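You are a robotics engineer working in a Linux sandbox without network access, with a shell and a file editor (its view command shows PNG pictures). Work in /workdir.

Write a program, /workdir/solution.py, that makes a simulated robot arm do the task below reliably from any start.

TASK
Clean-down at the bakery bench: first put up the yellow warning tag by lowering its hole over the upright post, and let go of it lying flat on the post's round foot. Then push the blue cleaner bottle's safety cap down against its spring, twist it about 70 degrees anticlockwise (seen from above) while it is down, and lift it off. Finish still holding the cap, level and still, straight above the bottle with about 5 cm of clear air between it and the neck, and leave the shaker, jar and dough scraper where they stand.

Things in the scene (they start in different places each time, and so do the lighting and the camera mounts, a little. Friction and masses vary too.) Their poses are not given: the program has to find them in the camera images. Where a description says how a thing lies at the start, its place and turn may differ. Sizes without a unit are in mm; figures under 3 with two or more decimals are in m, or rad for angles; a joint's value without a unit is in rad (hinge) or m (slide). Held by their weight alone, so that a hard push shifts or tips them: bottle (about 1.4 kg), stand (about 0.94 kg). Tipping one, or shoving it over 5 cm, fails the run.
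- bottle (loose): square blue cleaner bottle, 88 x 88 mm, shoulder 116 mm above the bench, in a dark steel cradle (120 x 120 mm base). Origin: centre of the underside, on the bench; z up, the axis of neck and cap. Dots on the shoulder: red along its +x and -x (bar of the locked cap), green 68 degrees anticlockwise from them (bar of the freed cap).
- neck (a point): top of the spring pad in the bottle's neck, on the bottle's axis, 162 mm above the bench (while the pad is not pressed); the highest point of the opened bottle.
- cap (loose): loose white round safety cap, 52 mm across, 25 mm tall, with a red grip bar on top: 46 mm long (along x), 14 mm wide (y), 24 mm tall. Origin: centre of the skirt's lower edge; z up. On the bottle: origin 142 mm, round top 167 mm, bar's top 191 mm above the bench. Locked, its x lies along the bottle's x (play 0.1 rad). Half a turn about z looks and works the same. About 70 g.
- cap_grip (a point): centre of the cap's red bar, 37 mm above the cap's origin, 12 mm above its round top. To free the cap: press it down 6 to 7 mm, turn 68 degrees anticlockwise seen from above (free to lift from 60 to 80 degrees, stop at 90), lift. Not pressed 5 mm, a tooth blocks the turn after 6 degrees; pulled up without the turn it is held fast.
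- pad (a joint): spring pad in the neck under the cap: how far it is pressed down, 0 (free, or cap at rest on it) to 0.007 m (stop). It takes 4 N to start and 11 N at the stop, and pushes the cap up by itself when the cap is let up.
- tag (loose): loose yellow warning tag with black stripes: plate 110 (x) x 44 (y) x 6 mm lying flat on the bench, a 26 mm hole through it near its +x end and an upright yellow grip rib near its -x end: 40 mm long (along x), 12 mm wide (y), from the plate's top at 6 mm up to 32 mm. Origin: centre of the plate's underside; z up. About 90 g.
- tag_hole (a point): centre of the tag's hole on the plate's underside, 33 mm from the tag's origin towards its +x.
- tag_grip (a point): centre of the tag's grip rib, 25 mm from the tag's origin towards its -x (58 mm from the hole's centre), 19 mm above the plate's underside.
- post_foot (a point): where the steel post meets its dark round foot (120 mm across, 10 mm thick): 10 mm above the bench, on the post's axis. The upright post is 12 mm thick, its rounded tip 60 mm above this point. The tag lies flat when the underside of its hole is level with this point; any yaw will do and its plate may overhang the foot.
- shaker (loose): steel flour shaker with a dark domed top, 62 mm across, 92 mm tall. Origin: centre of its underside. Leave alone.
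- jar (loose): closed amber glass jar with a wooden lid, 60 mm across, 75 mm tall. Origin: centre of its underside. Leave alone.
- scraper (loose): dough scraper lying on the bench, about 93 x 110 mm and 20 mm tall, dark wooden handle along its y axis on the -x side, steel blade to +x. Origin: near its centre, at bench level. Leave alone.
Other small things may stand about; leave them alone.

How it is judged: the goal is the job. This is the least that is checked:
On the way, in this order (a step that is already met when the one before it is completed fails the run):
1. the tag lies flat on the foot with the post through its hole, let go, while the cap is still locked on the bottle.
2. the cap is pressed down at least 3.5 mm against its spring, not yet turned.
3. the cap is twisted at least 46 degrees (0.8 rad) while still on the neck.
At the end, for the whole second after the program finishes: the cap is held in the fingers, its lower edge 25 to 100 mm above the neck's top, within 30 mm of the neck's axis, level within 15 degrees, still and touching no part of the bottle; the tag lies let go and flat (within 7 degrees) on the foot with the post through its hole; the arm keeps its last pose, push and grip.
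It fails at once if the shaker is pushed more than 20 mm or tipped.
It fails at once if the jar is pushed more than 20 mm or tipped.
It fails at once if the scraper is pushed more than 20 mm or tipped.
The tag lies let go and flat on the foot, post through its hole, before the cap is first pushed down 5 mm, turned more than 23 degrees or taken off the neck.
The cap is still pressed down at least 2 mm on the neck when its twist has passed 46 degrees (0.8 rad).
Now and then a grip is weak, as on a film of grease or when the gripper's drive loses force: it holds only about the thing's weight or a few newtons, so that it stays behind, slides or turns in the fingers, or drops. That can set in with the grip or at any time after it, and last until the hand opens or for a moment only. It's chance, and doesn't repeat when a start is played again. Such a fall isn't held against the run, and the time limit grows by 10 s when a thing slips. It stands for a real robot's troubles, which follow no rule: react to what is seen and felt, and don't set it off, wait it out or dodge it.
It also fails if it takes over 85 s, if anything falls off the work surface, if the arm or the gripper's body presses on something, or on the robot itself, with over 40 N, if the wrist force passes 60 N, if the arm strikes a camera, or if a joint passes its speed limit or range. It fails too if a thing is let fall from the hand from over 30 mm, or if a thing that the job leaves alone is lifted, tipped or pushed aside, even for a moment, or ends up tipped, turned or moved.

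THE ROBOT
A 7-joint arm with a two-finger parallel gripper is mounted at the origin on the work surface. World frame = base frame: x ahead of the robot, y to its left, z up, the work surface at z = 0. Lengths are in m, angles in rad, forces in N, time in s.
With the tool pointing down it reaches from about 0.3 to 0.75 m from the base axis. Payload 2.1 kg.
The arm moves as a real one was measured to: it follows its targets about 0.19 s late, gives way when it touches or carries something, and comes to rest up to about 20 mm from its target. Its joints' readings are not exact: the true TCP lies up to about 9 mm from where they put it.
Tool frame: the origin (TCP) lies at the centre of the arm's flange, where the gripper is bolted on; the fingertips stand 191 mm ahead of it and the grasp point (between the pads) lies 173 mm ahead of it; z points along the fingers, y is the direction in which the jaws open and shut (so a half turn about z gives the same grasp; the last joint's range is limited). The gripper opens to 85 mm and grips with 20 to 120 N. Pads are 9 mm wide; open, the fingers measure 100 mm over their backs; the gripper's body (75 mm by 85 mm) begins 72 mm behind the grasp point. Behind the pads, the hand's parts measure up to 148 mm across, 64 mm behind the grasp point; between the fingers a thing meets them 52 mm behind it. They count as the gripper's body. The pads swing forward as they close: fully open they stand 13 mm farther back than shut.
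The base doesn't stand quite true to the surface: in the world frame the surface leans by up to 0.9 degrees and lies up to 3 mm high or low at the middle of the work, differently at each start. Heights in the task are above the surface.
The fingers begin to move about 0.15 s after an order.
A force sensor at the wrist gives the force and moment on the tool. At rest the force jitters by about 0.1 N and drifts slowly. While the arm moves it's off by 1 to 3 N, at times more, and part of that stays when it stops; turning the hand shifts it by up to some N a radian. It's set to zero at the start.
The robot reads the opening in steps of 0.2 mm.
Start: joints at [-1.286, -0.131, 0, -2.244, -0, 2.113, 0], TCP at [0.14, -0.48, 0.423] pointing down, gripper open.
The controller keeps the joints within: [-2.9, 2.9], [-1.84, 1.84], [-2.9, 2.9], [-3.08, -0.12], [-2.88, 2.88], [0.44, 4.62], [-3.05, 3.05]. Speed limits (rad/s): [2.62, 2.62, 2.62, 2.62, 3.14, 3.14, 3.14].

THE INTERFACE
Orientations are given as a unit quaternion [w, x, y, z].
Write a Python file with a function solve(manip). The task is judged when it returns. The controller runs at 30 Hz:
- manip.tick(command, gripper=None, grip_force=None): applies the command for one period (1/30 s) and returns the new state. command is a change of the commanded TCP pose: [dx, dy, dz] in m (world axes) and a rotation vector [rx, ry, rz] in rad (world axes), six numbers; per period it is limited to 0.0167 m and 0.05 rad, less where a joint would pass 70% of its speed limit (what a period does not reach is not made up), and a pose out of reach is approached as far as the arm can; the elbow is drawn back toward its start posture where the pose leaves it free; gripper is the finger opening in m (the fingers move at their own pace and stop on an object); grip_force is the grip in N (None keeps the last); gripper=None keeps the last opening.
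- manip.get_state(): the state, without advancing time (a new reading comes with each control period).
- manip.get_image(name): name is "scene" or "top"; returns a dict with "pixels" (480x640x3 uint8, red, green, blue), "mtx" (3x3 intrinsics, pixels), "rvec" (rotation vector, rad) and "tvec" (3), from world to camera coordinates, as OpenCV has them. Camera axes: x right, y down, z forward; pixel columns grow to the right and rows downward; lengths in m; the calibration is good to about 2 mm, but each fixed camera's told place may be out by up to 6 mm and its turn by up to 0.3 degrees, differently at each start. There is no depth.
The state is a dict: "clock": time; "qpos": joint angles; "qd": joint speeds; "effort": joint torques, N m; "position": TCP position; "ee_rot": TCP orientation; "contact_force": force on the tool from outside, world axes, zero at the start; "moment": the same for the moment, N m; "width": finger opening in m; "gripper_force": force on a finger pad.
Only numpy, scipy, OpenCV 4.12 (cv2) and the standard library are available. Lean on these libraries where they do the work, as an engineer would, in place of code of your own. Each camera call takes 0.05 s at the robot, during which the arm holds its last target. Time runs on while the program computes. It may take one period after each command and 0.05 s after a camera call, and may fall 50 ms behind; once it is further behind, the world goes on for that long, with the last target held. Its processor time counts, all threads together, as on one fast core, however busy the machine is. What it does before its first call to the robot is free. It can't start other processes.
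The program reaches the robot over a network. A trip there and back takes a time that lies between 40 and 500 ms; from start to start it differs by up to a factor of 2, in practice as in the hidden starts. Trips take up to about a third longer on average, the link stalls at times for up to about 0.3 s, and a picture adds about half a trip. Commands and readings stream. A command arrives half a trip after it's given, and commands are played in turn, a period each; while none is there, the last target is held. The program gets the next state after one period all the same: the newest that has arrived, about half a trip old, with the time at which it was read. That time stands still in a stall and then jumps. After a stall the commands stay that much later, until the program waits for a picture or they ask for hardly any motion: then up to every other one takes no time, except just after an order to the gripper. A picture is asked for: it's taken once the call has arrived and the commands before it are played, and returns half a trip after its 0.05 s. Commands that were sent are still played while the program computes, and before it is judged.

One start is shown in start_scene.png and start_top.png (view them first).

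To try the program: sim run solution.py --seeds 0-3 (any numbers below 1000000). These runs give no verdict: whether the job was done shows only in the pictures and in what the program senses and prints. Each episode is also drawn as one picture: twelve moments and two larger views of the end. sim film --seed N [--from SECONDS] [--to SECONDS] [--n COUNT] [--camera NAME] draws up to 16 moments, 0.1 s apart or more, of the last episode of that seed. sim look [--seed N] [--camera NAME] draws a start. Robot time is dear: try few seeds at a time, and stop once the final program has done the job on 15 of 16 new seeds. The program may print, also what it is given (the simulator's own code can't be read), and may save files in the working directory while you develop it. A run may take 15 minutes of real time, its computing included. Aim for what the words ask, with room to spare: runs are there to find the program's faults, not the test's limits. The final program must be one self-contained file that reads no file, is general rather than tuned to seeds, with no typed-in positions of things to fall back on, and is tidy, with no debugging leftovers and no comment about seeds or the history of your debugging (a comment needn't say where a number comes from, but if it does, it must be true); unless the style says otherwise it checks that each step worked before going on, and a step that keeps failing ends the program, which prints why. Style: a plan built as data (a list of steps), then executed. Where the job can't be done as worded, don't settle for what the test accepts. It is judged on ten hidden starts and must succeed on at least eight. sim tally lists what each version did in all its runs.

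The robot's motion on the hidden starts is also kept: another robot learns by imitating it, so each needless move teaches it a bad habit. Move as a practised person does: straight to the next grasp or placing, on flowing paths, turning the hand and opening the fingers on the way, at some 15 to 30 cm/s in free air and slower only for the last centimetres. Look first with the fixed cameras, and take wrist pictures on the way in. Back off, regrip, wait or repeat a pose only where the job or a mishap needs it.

View /workdir/start_scene.png

View /workdir/start_top.png

```bash
cd /workdir; ls -la; sim --help; sim run --help; sim look --help; sim film --help; nproc; python3 -c "import cv2,scipy,numpy;print(cv2.__version__,scipy.__version__,numpy.__version__)"
```

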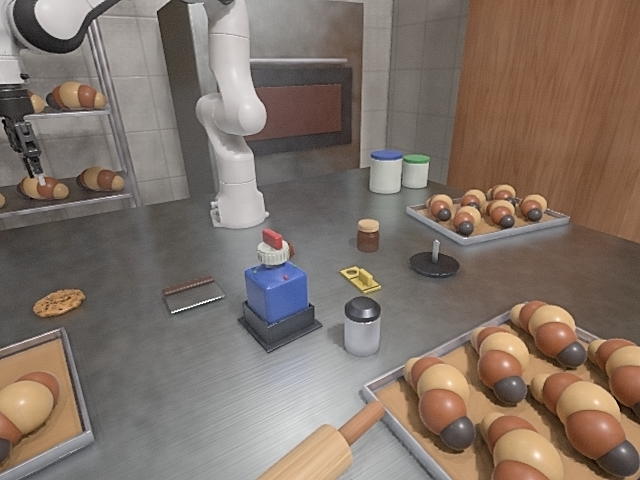

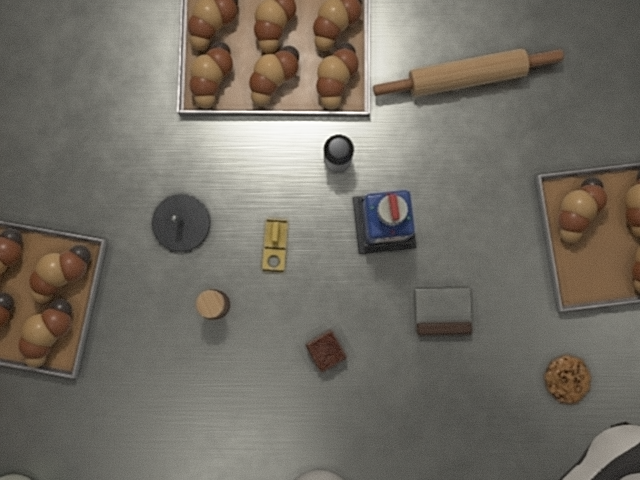

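```text
total 888
drwxr-xr-x  3 agent agent   4096 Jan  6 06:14 .
drwxr-xr-x 23 root  root    4096 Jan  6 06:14 ..
drwxr-xr-x  2 agent agent   4096 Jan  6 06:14 pics
-rw-r--r--  1 agent agent 458321 Jan  1  1970 start_scene.png
-rw-r--r--  1 agent agent 434506 Jan  1  1970 start_top.png
usage: sim [-h] {run,look,film,tally} ...

positional arguments:
  {run,look,film,tally}

options:
  -h, --help            show this help message and exit
usage: sim run [-h] [--seeds SEEDS] [--film] program

positional arguments:
  program

options:
  -h, --help     show this help message and exit
  --seeds SEEDS
  --film
usage: sim look [-h] [--seed SEED] [--camera CAMERA]

options:
  -h, --help       show this help message and exit
  --seed SEED
  --camera CAMERA
usage: sim film [-h] [--seed SEED] [--from START] [--to STOP] [--n N]
                [--camera CAMERA]

options:
  -h, --help       show this help message and exit
  --seed SEED
  --from START
  --to STOP
  --n N
  --camera CAMERA
4
4.12.0 1.16.1 2.3.5
```

```bash
cd /workdir; mkdir -p data; cat > grab.py <<'E'
import numpy as np, pickle, time, os
def solve(manip):
    s=manip.get_state(); print(s)
    d={'s':s}
    for n in ('scene','top'):
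        d[n]=[manip.get_image(n) for _ in range(2)]
        print(n,{k:v for k,v in d[n][0].items() if k!='pixels'}, manip.get_state()['clock'])
    k=len(os.listdir('data'))
    pickle.dump(d,open('data/g_%d_%d.pkl'%(time.time()*1000,os.getpid()),'wb'))
E
time sim run grab.py --seeds 0-1; ls data pics; sim look --seed 2; ls pics
```

```text
seed 0: ran (2.03 s)
  peaks (forces smoothed over 0.04 s; joint_speed as a share of its limit): {'wrist_N': 0.05, 'joint_speed': 0.0}
  printed:
    {'clock': 0.0, 'qpos': array([-1.28603054e+00, -1.28402284e-01,  5.85808491e-05, -2.24485439e+00,
           -2.47541580e-07,  2.11258558e+00,  5.77520236e-05]), 'qd': array([-0.00094997, -0.00016328, -0.00088074,  0.00052622,  0.00035136,
            0.00095193, -0.00034926]), 'effort': array([-5.74791996e-02, -2.67035909e+01, -1.79141540e-01,  2.35712218e+01,
            6.85751750e-01,  2.51837178e+00, -1.58034511e-02]), 'position': array([ 0.1404939 , -0.47985218,  0.42082936]), 'ee_rot': array([-0.00115603,  0.80029005, -0.59960995, -0.00154955]), 'contact_force': array([0., 0., 0.]), 'moment': array([-0.00192328, -0.00124405, -0.00289292]), 'gripper_force': 0.0, 'width': 0.085466}
    scene {'mtx': array([[368.29040799,   0.        , 324.11260049],
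           [  0.        , 368.29040799, 244.25007059],
           [  0.        ,   0.        ,   1.        ]]), 'rvec': array([ 1.82421147,  1.01072119, -0.61189492]), 'tvec': array([-0.27663739, -0.08494991,  1.20886975])} 0.325
    top {'mtx': array([[639.53020256,   0.        , 321.07649486],
           [  0.        , 639.53020256, 244.7371688 ],
           [  0.        ,   0.        ,   1.        ]]), 'rvec': array([ 2.15975398, -2.13726838,  0.13320935]), 'tvec': array([7.83181544e-04, 5.32112623e-01, 1.25363783e+00])} 0.6917
seed 1: ran (2.05 s)
  peaks (forces smoothed over 0.04 s; joint_speed as a share of its limit): {'wrist_N': 0.08, 'joint_speed': 0.0}
  printed:
    {'clock': 0.0, 'qpos': array([-1.28597987e+00, -1.28387990e-01, -1.25144324e-05, -2.24490265e+00,
            1.03086591e-05,  2.11268128e+00, -1.53090019e-05]), 'qd': array([-0.00072161,  0.00030769,  0.00081155,  0.0012457 ,  0.00060541,
            0.00083485, -0.00087766]), 'effort': array([ 3.23498242e-01, -2.68389835e+01,  2.50318332e-01,  2.35322976e+01,
            6.95159196e-01,  2.50799621e+00, -1.60627813e-02]), 'position': array([ 0.14048412, -0.47985519,  0.42080846]), 'ee_rot': array([-0.00115342,  0.8003044 , -0.59959086, -0.0015308 ]), 'contact_force': array([0., 0., 0.]), 'moment': array([ 0.00285476, -0.00653157,  0.00193243]), 'gripper_force': 0.0, 'width': 0.085466}
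    scene {'mtx': array([[368.29040799,   0.        , 324.11260049],
           [  0.        , 368.29040799, 244.25007059],
           [  0.        ,   0.        ,   1.        ]]), 'rvec': array([ 1.8797933 ,  0.99564957, -0.62529874]), 'tvec': array([-0.2913901 , -0.11176136,  1.18412997])} 0.3333
    top {'mtx': array([[639.53020256,   0.        , 321.07649486],
           [  0.        , 639.53020256, 244.7371688 ],
           [  0.        ,   0.        ,   1.        ]]), 'rvec': array([ 2.18597197, -2.1509338 ,  0.16230569]), 'tvec': array([-0.01218942,  0.53468112,  1.23734454])} 0.7083
2 run
data:
g_1799216132490_892.pkl
g_1799216132824_891.pkl

pics:
picture: /workdir/pics/look_1.png
look_1.png

real	0m12.861s
user	0m0.071s
sys	0m0.026s
```

```bash
cd /workdir; cat > grab.py <<'E'
import numpy as np, pickle, time, os
def solve(manip):
    d={'s':manip.get_state()}
    for n in ('scene','top'):
        d[n]=[manip.get_image(n) for _ in range(2)]
    f='data/g_%d_%d.pkl'%(time.time()*1000,os.getpid())
    print(f, manip.get_state()['clock'])
    pickle.dump(d,open(f,'wb'))
E
sim run grab.py --seeds 2-11 | grep -E "seed|data/"; sim tally
```

View /workdir/pics/look_1.png

```text
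seed 2: ran (2.03 s)
    data/g_1799216161615_1343.pkl 0.6917
seed 3: ran (1.84 s)
    data/g_1799216162802_1342.pkl 0.5167
seed 4: ran (1.82 s)
    data/g_1799216163632_1346.pkl 0.5
seed 5: ran (1.92 s)
    data/g_1799216163595_1341.pkl 0.5917
seed 6: ran (1.95 s)
    data/g_1799216173661_2093.pkl 0.6167
seed 7: ran (1.79 s)
    data/g_1799216174491_2096.pkl 0.4667
seed 8: ran (1.98 s)
    data/g_1799216174654_2099.pkl 0.65
seed 9: ran (1.91 s)
    data/g_1799216174308_2102.pkl 0.575
seed 10: ran (1.86 s)
    data/g_1799216181760_2845.pkl 0.5333
seed 11: ran (1.88 s)
    data/g_1799216182095_2848.pkl 0.55
version 1, grab.py: 2 runs, on seeds 0-1; peak wrist force 0 N, highest fall 0 mm, largest shift of a thing to be left alone 0 mm
version 2, grab.py: 10 runs, on seeds 2-11; peak wrist force 0 N, highest fall 0 mm, largest shift of a thing to be left alone 0 mm
The program as it stands hasn't run.
```

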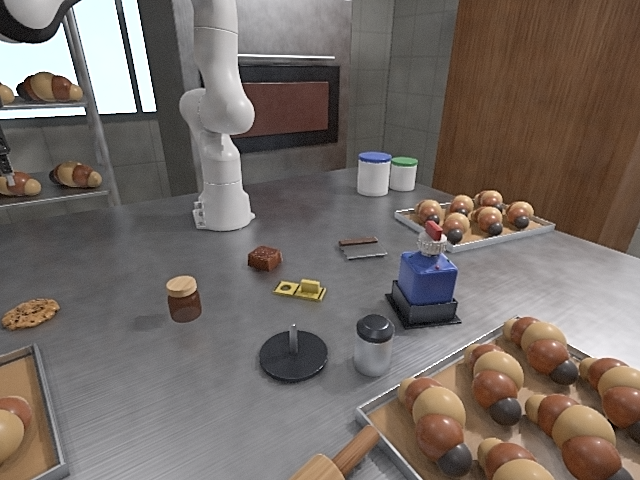

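```bash
cd /workdir/data; i=0; for p in "0 892" "1 891" "2 1343" "3 1342" "4 1346" "5 1341" "6 2093" "7 2096" "8 2099" "9 2102" "10 2845" "11 2848"; do set -- $p; mv g_*_$2.pkl s$1.pkl; done; cd ..; cat > mont.py <<'E'
import pickle,cv2,numpy as np
D=[pickle.load(open(f'data/s{i}.pkl','rb')) for i in range(12)]
for n in('top','scene'):
    ims=[d[n][0]['pixels'][:,:,::-1] for d in D]
    cv2.imwrite(f'pics/m_{n}.png',np.vstack([np.hstack(ims[i*3:i*3+3]) for i in range(4)]))
    for d in D:
        c=d[n][0];R=cv2.Rodrigues(c['rvec'])[0];print(n,(-R.T@c['tvec']).round(3),R[2].round(3),c['mtx'][0,0])
print(np.std(D[0]['top'][0]['pixels'].astype(float)-D[0]['top'][1]['pixels']))
E
python3 mont.py
```

View /workdir/pics/m_top.png

View /workdir/pics/m_scene.png

```text
top [0.377 0.027 1.294] [ 0.125 -0.024 -0.992] 639.5302025584865
top [ 0.362 -0.006  1.313] [ 0.132  0.01  -0.991] 639.5302025584865
top [ 0.355 -0.017  1.292] [ 0.133  0.04  -0.99 ] 639.5302025584865
top [ 0.368 -0.012  1.322] [ 0.108  0.01  -0.994] 639.5302025584865
top [ 0.389 -0.     1.32 ] [ 0.123 -0.002 -0.992] 639.5302025584865
top [ 0.365 -0.012  1.323] [ 0.123  0.006 -0.992] 639.5302025584865
top [0.37  0.006 1.295] [ 0.14  -0.008 -0.99 ] 639.5302025584865
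top [ 0.336 -0.011  1.301] [ 0.156  0.028 -0.987] 639.5302025584865
top [0.367 0.021 1.327] [ 0.125 -0.01  -0.992] 639.5302025584865
top [0.388 0.007 1.31 ] [ 0.125  0.011 -0.992] 639.5302025584865
top [ 0.37  -0.01   1.316] [ 0.127  0.035 -0.991] 639.5302025584865
top [0.364 0.013 1.323] [ 0.108  0.01  -0.994] 639.5302025584865
scene [ 1.081 -0.349  0.457] [-0.742  0.474 -0.475] 368.29040798982095
scene [ 1.092 -0.374  0.462] [-0.753  0.486 -0.443] 368.29040798982095
scene [ 1.063 -0.349  0.455] [-0.743  0.507 -0.436] 368.29040798982095
scene [ 1.074 -0.346  0.463] [-0.759  0.476 -0.444] 368.29040798982095
scene [ 1.108 -0.352  0.451] [-0.795  0.462 -0.392] 368.29040798982095
scene [ 1.104 -0.355  0.454] [-0.771  0.478 -0.421] 368.29040798982095
scene [ 1.098 -0.343  0.463] [-0.771  0.456 -0.445] 368.29040798982095
scene [ 1.063 -0.369  0.439] [-0.741  0.507 -0.44 ] 368.29040798982095
scene [ 1.093 -0.33   0.454] [-0.779  0.437 -0.45 ] 368.29040798982095
scene [ 1.067 -0.348  0.462] [-0.747  0.506 -0.431] 368.29040798982095
scene [ 1.107 -0.359  0.434] [-0.77   0.484 -0.416] 368.29040798982095
scene [ 1.071 -0.353  0.473] [-0.726  0.495 -0.477] 368.29040798982095
4.251333212602181
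```

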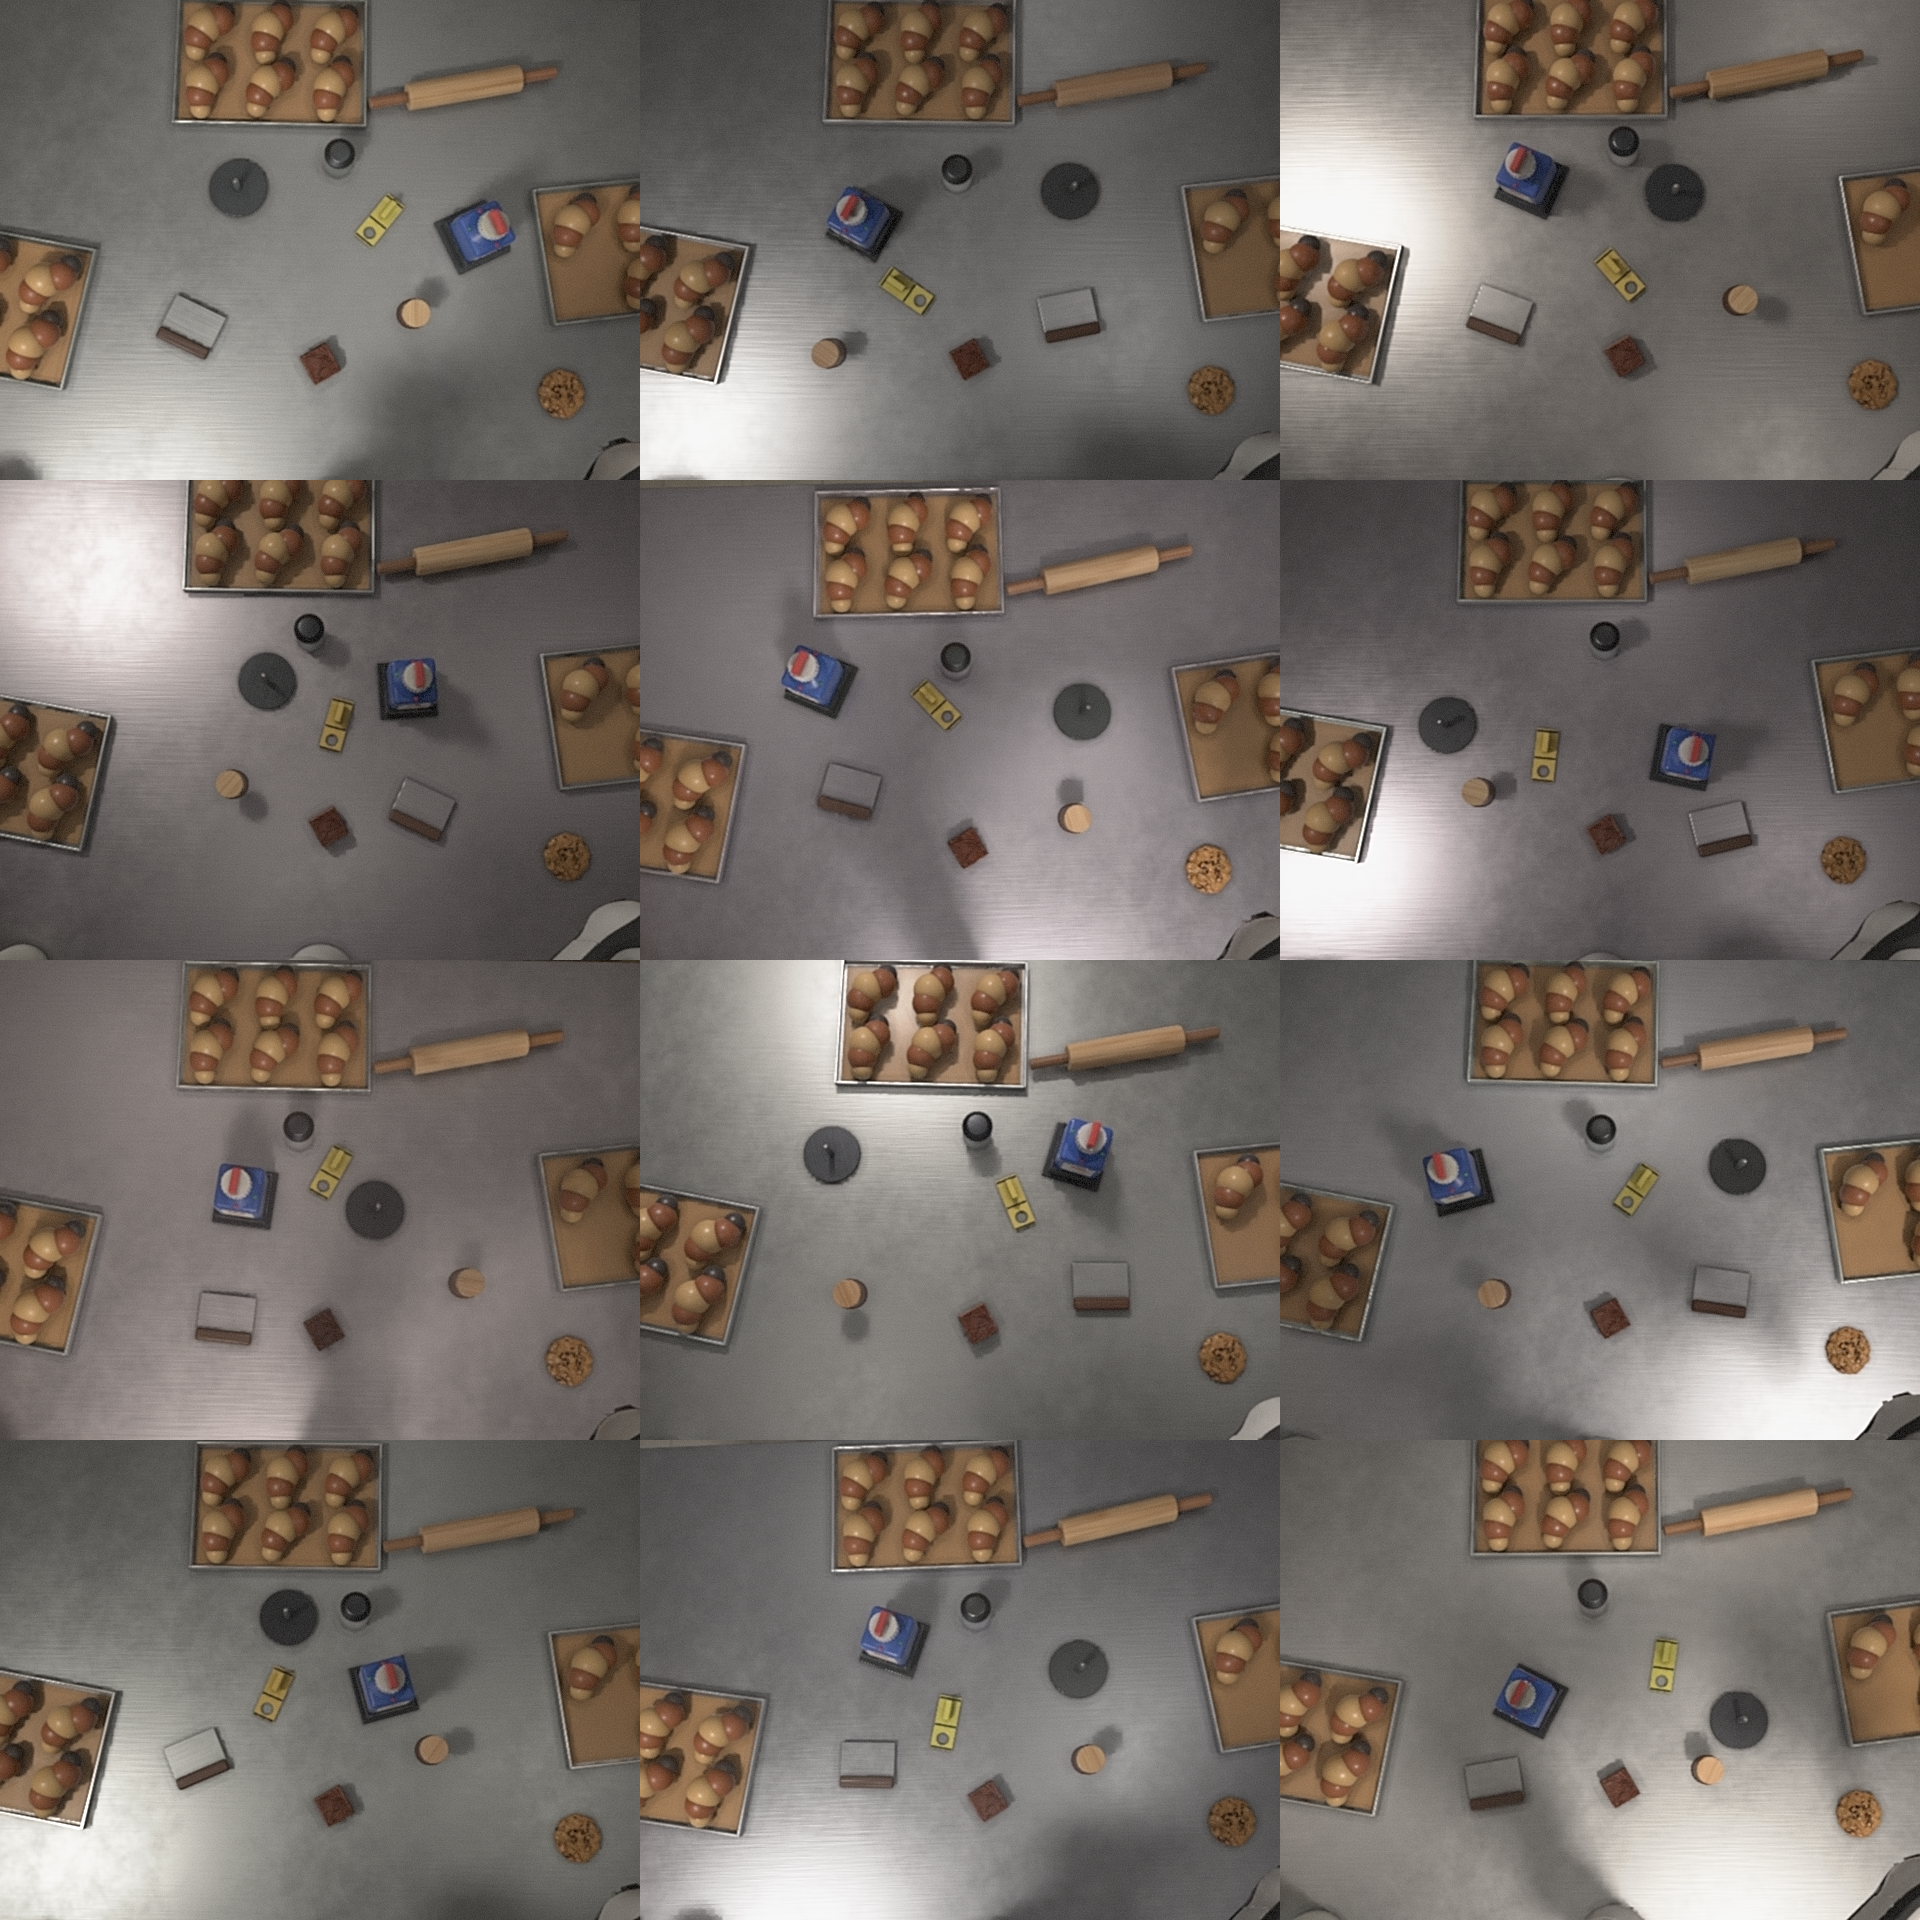

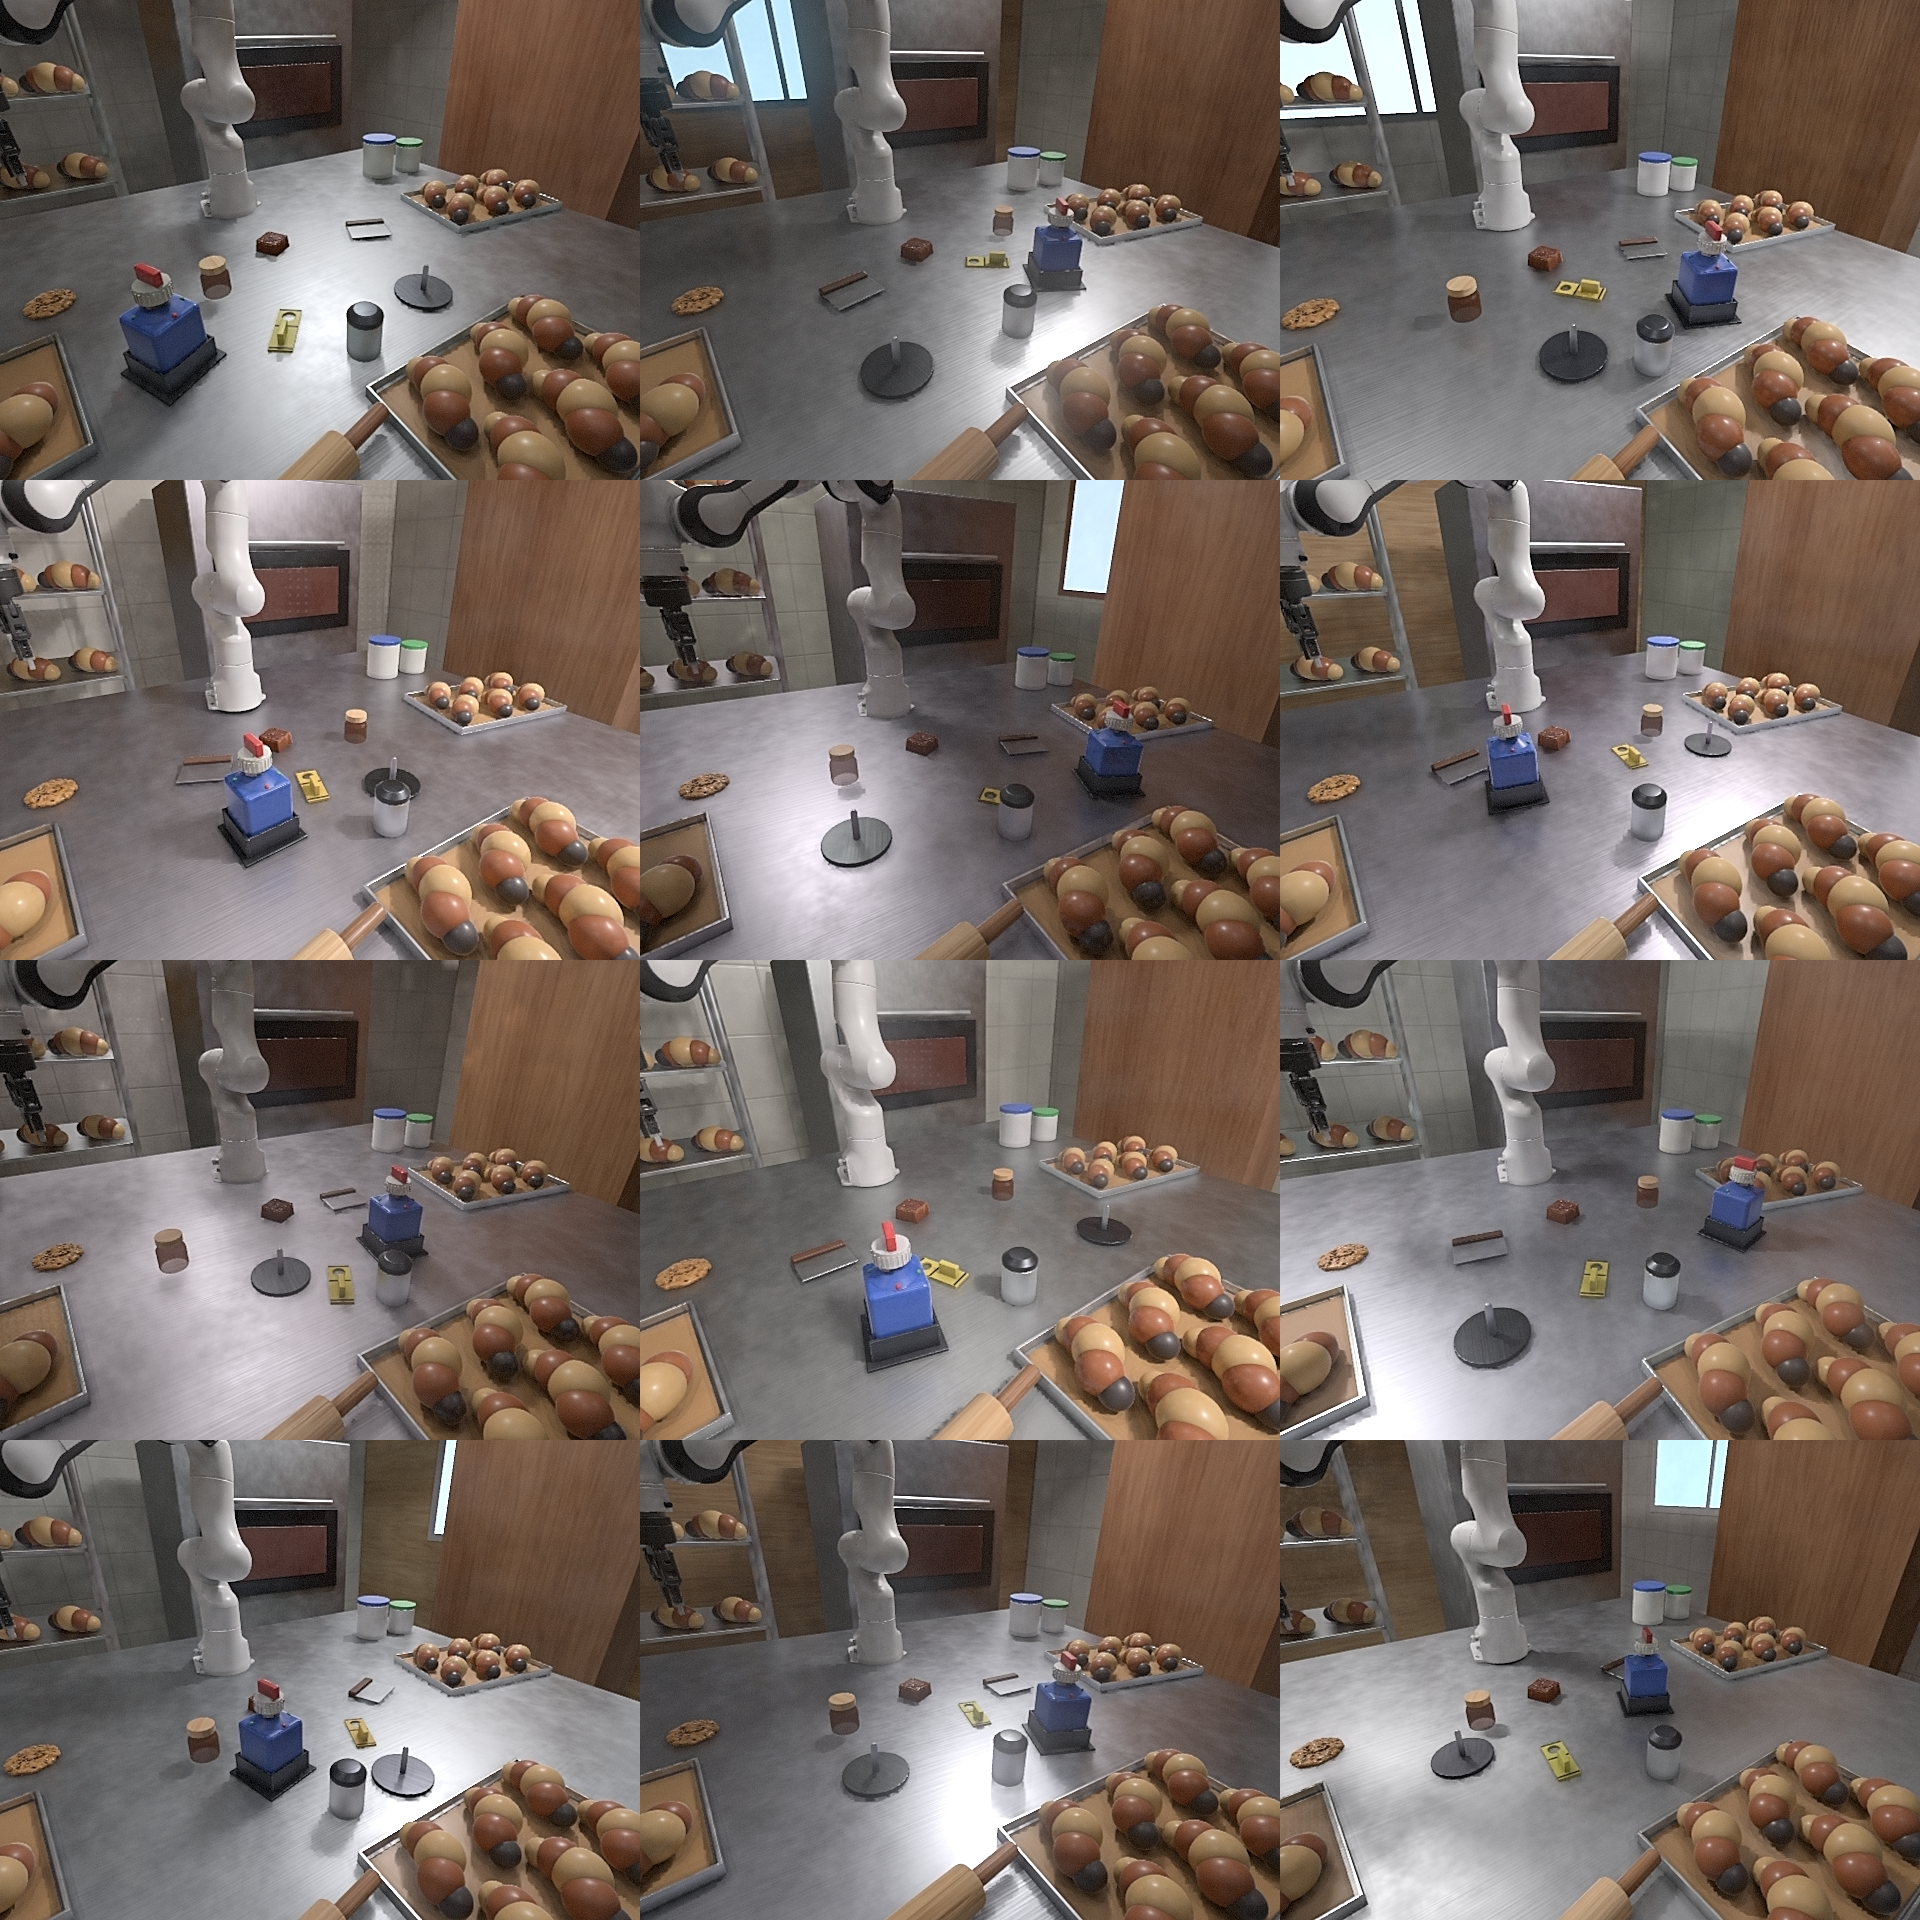

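```bash
cd /workdir; cat > crop.py <<'E'
import pickle,cv2,numpy as np
D={i:pickle.load(open(f'data/s{i}.pkl','rb')) for i in range(12)}
def cr(i,n,x,y,r=40,k=6):
    im=D[i][n][0]['pixels'][:,:,::-1]; return cv2.resize(im[y-r:y+r,x-r:x+r],None,fx=k,fy=k,interpolation=cv2.INTER_CUBIC)
a=[cr(0,'top',380,220),cr(0,'top',238,187),cr(0,'top',485,228),cr(3,'top',337,245)]
b=[cr(0,'scene',285,330),cr(0,'scene',423,285),cr(0,'scene',155,295),cr(2,'scene',300,290)]
c=[cr(7,'top',375,242),cr(5,'top',168,245),cr(7,'top',447,185),cr(8,'scene',212,365)]
cv2.imwrite('pics/c.png',np.vstack([np.hstack(x) for x in(a,b,c)]))
E
python3 crop.py
```

View /workdir/pics/c.png

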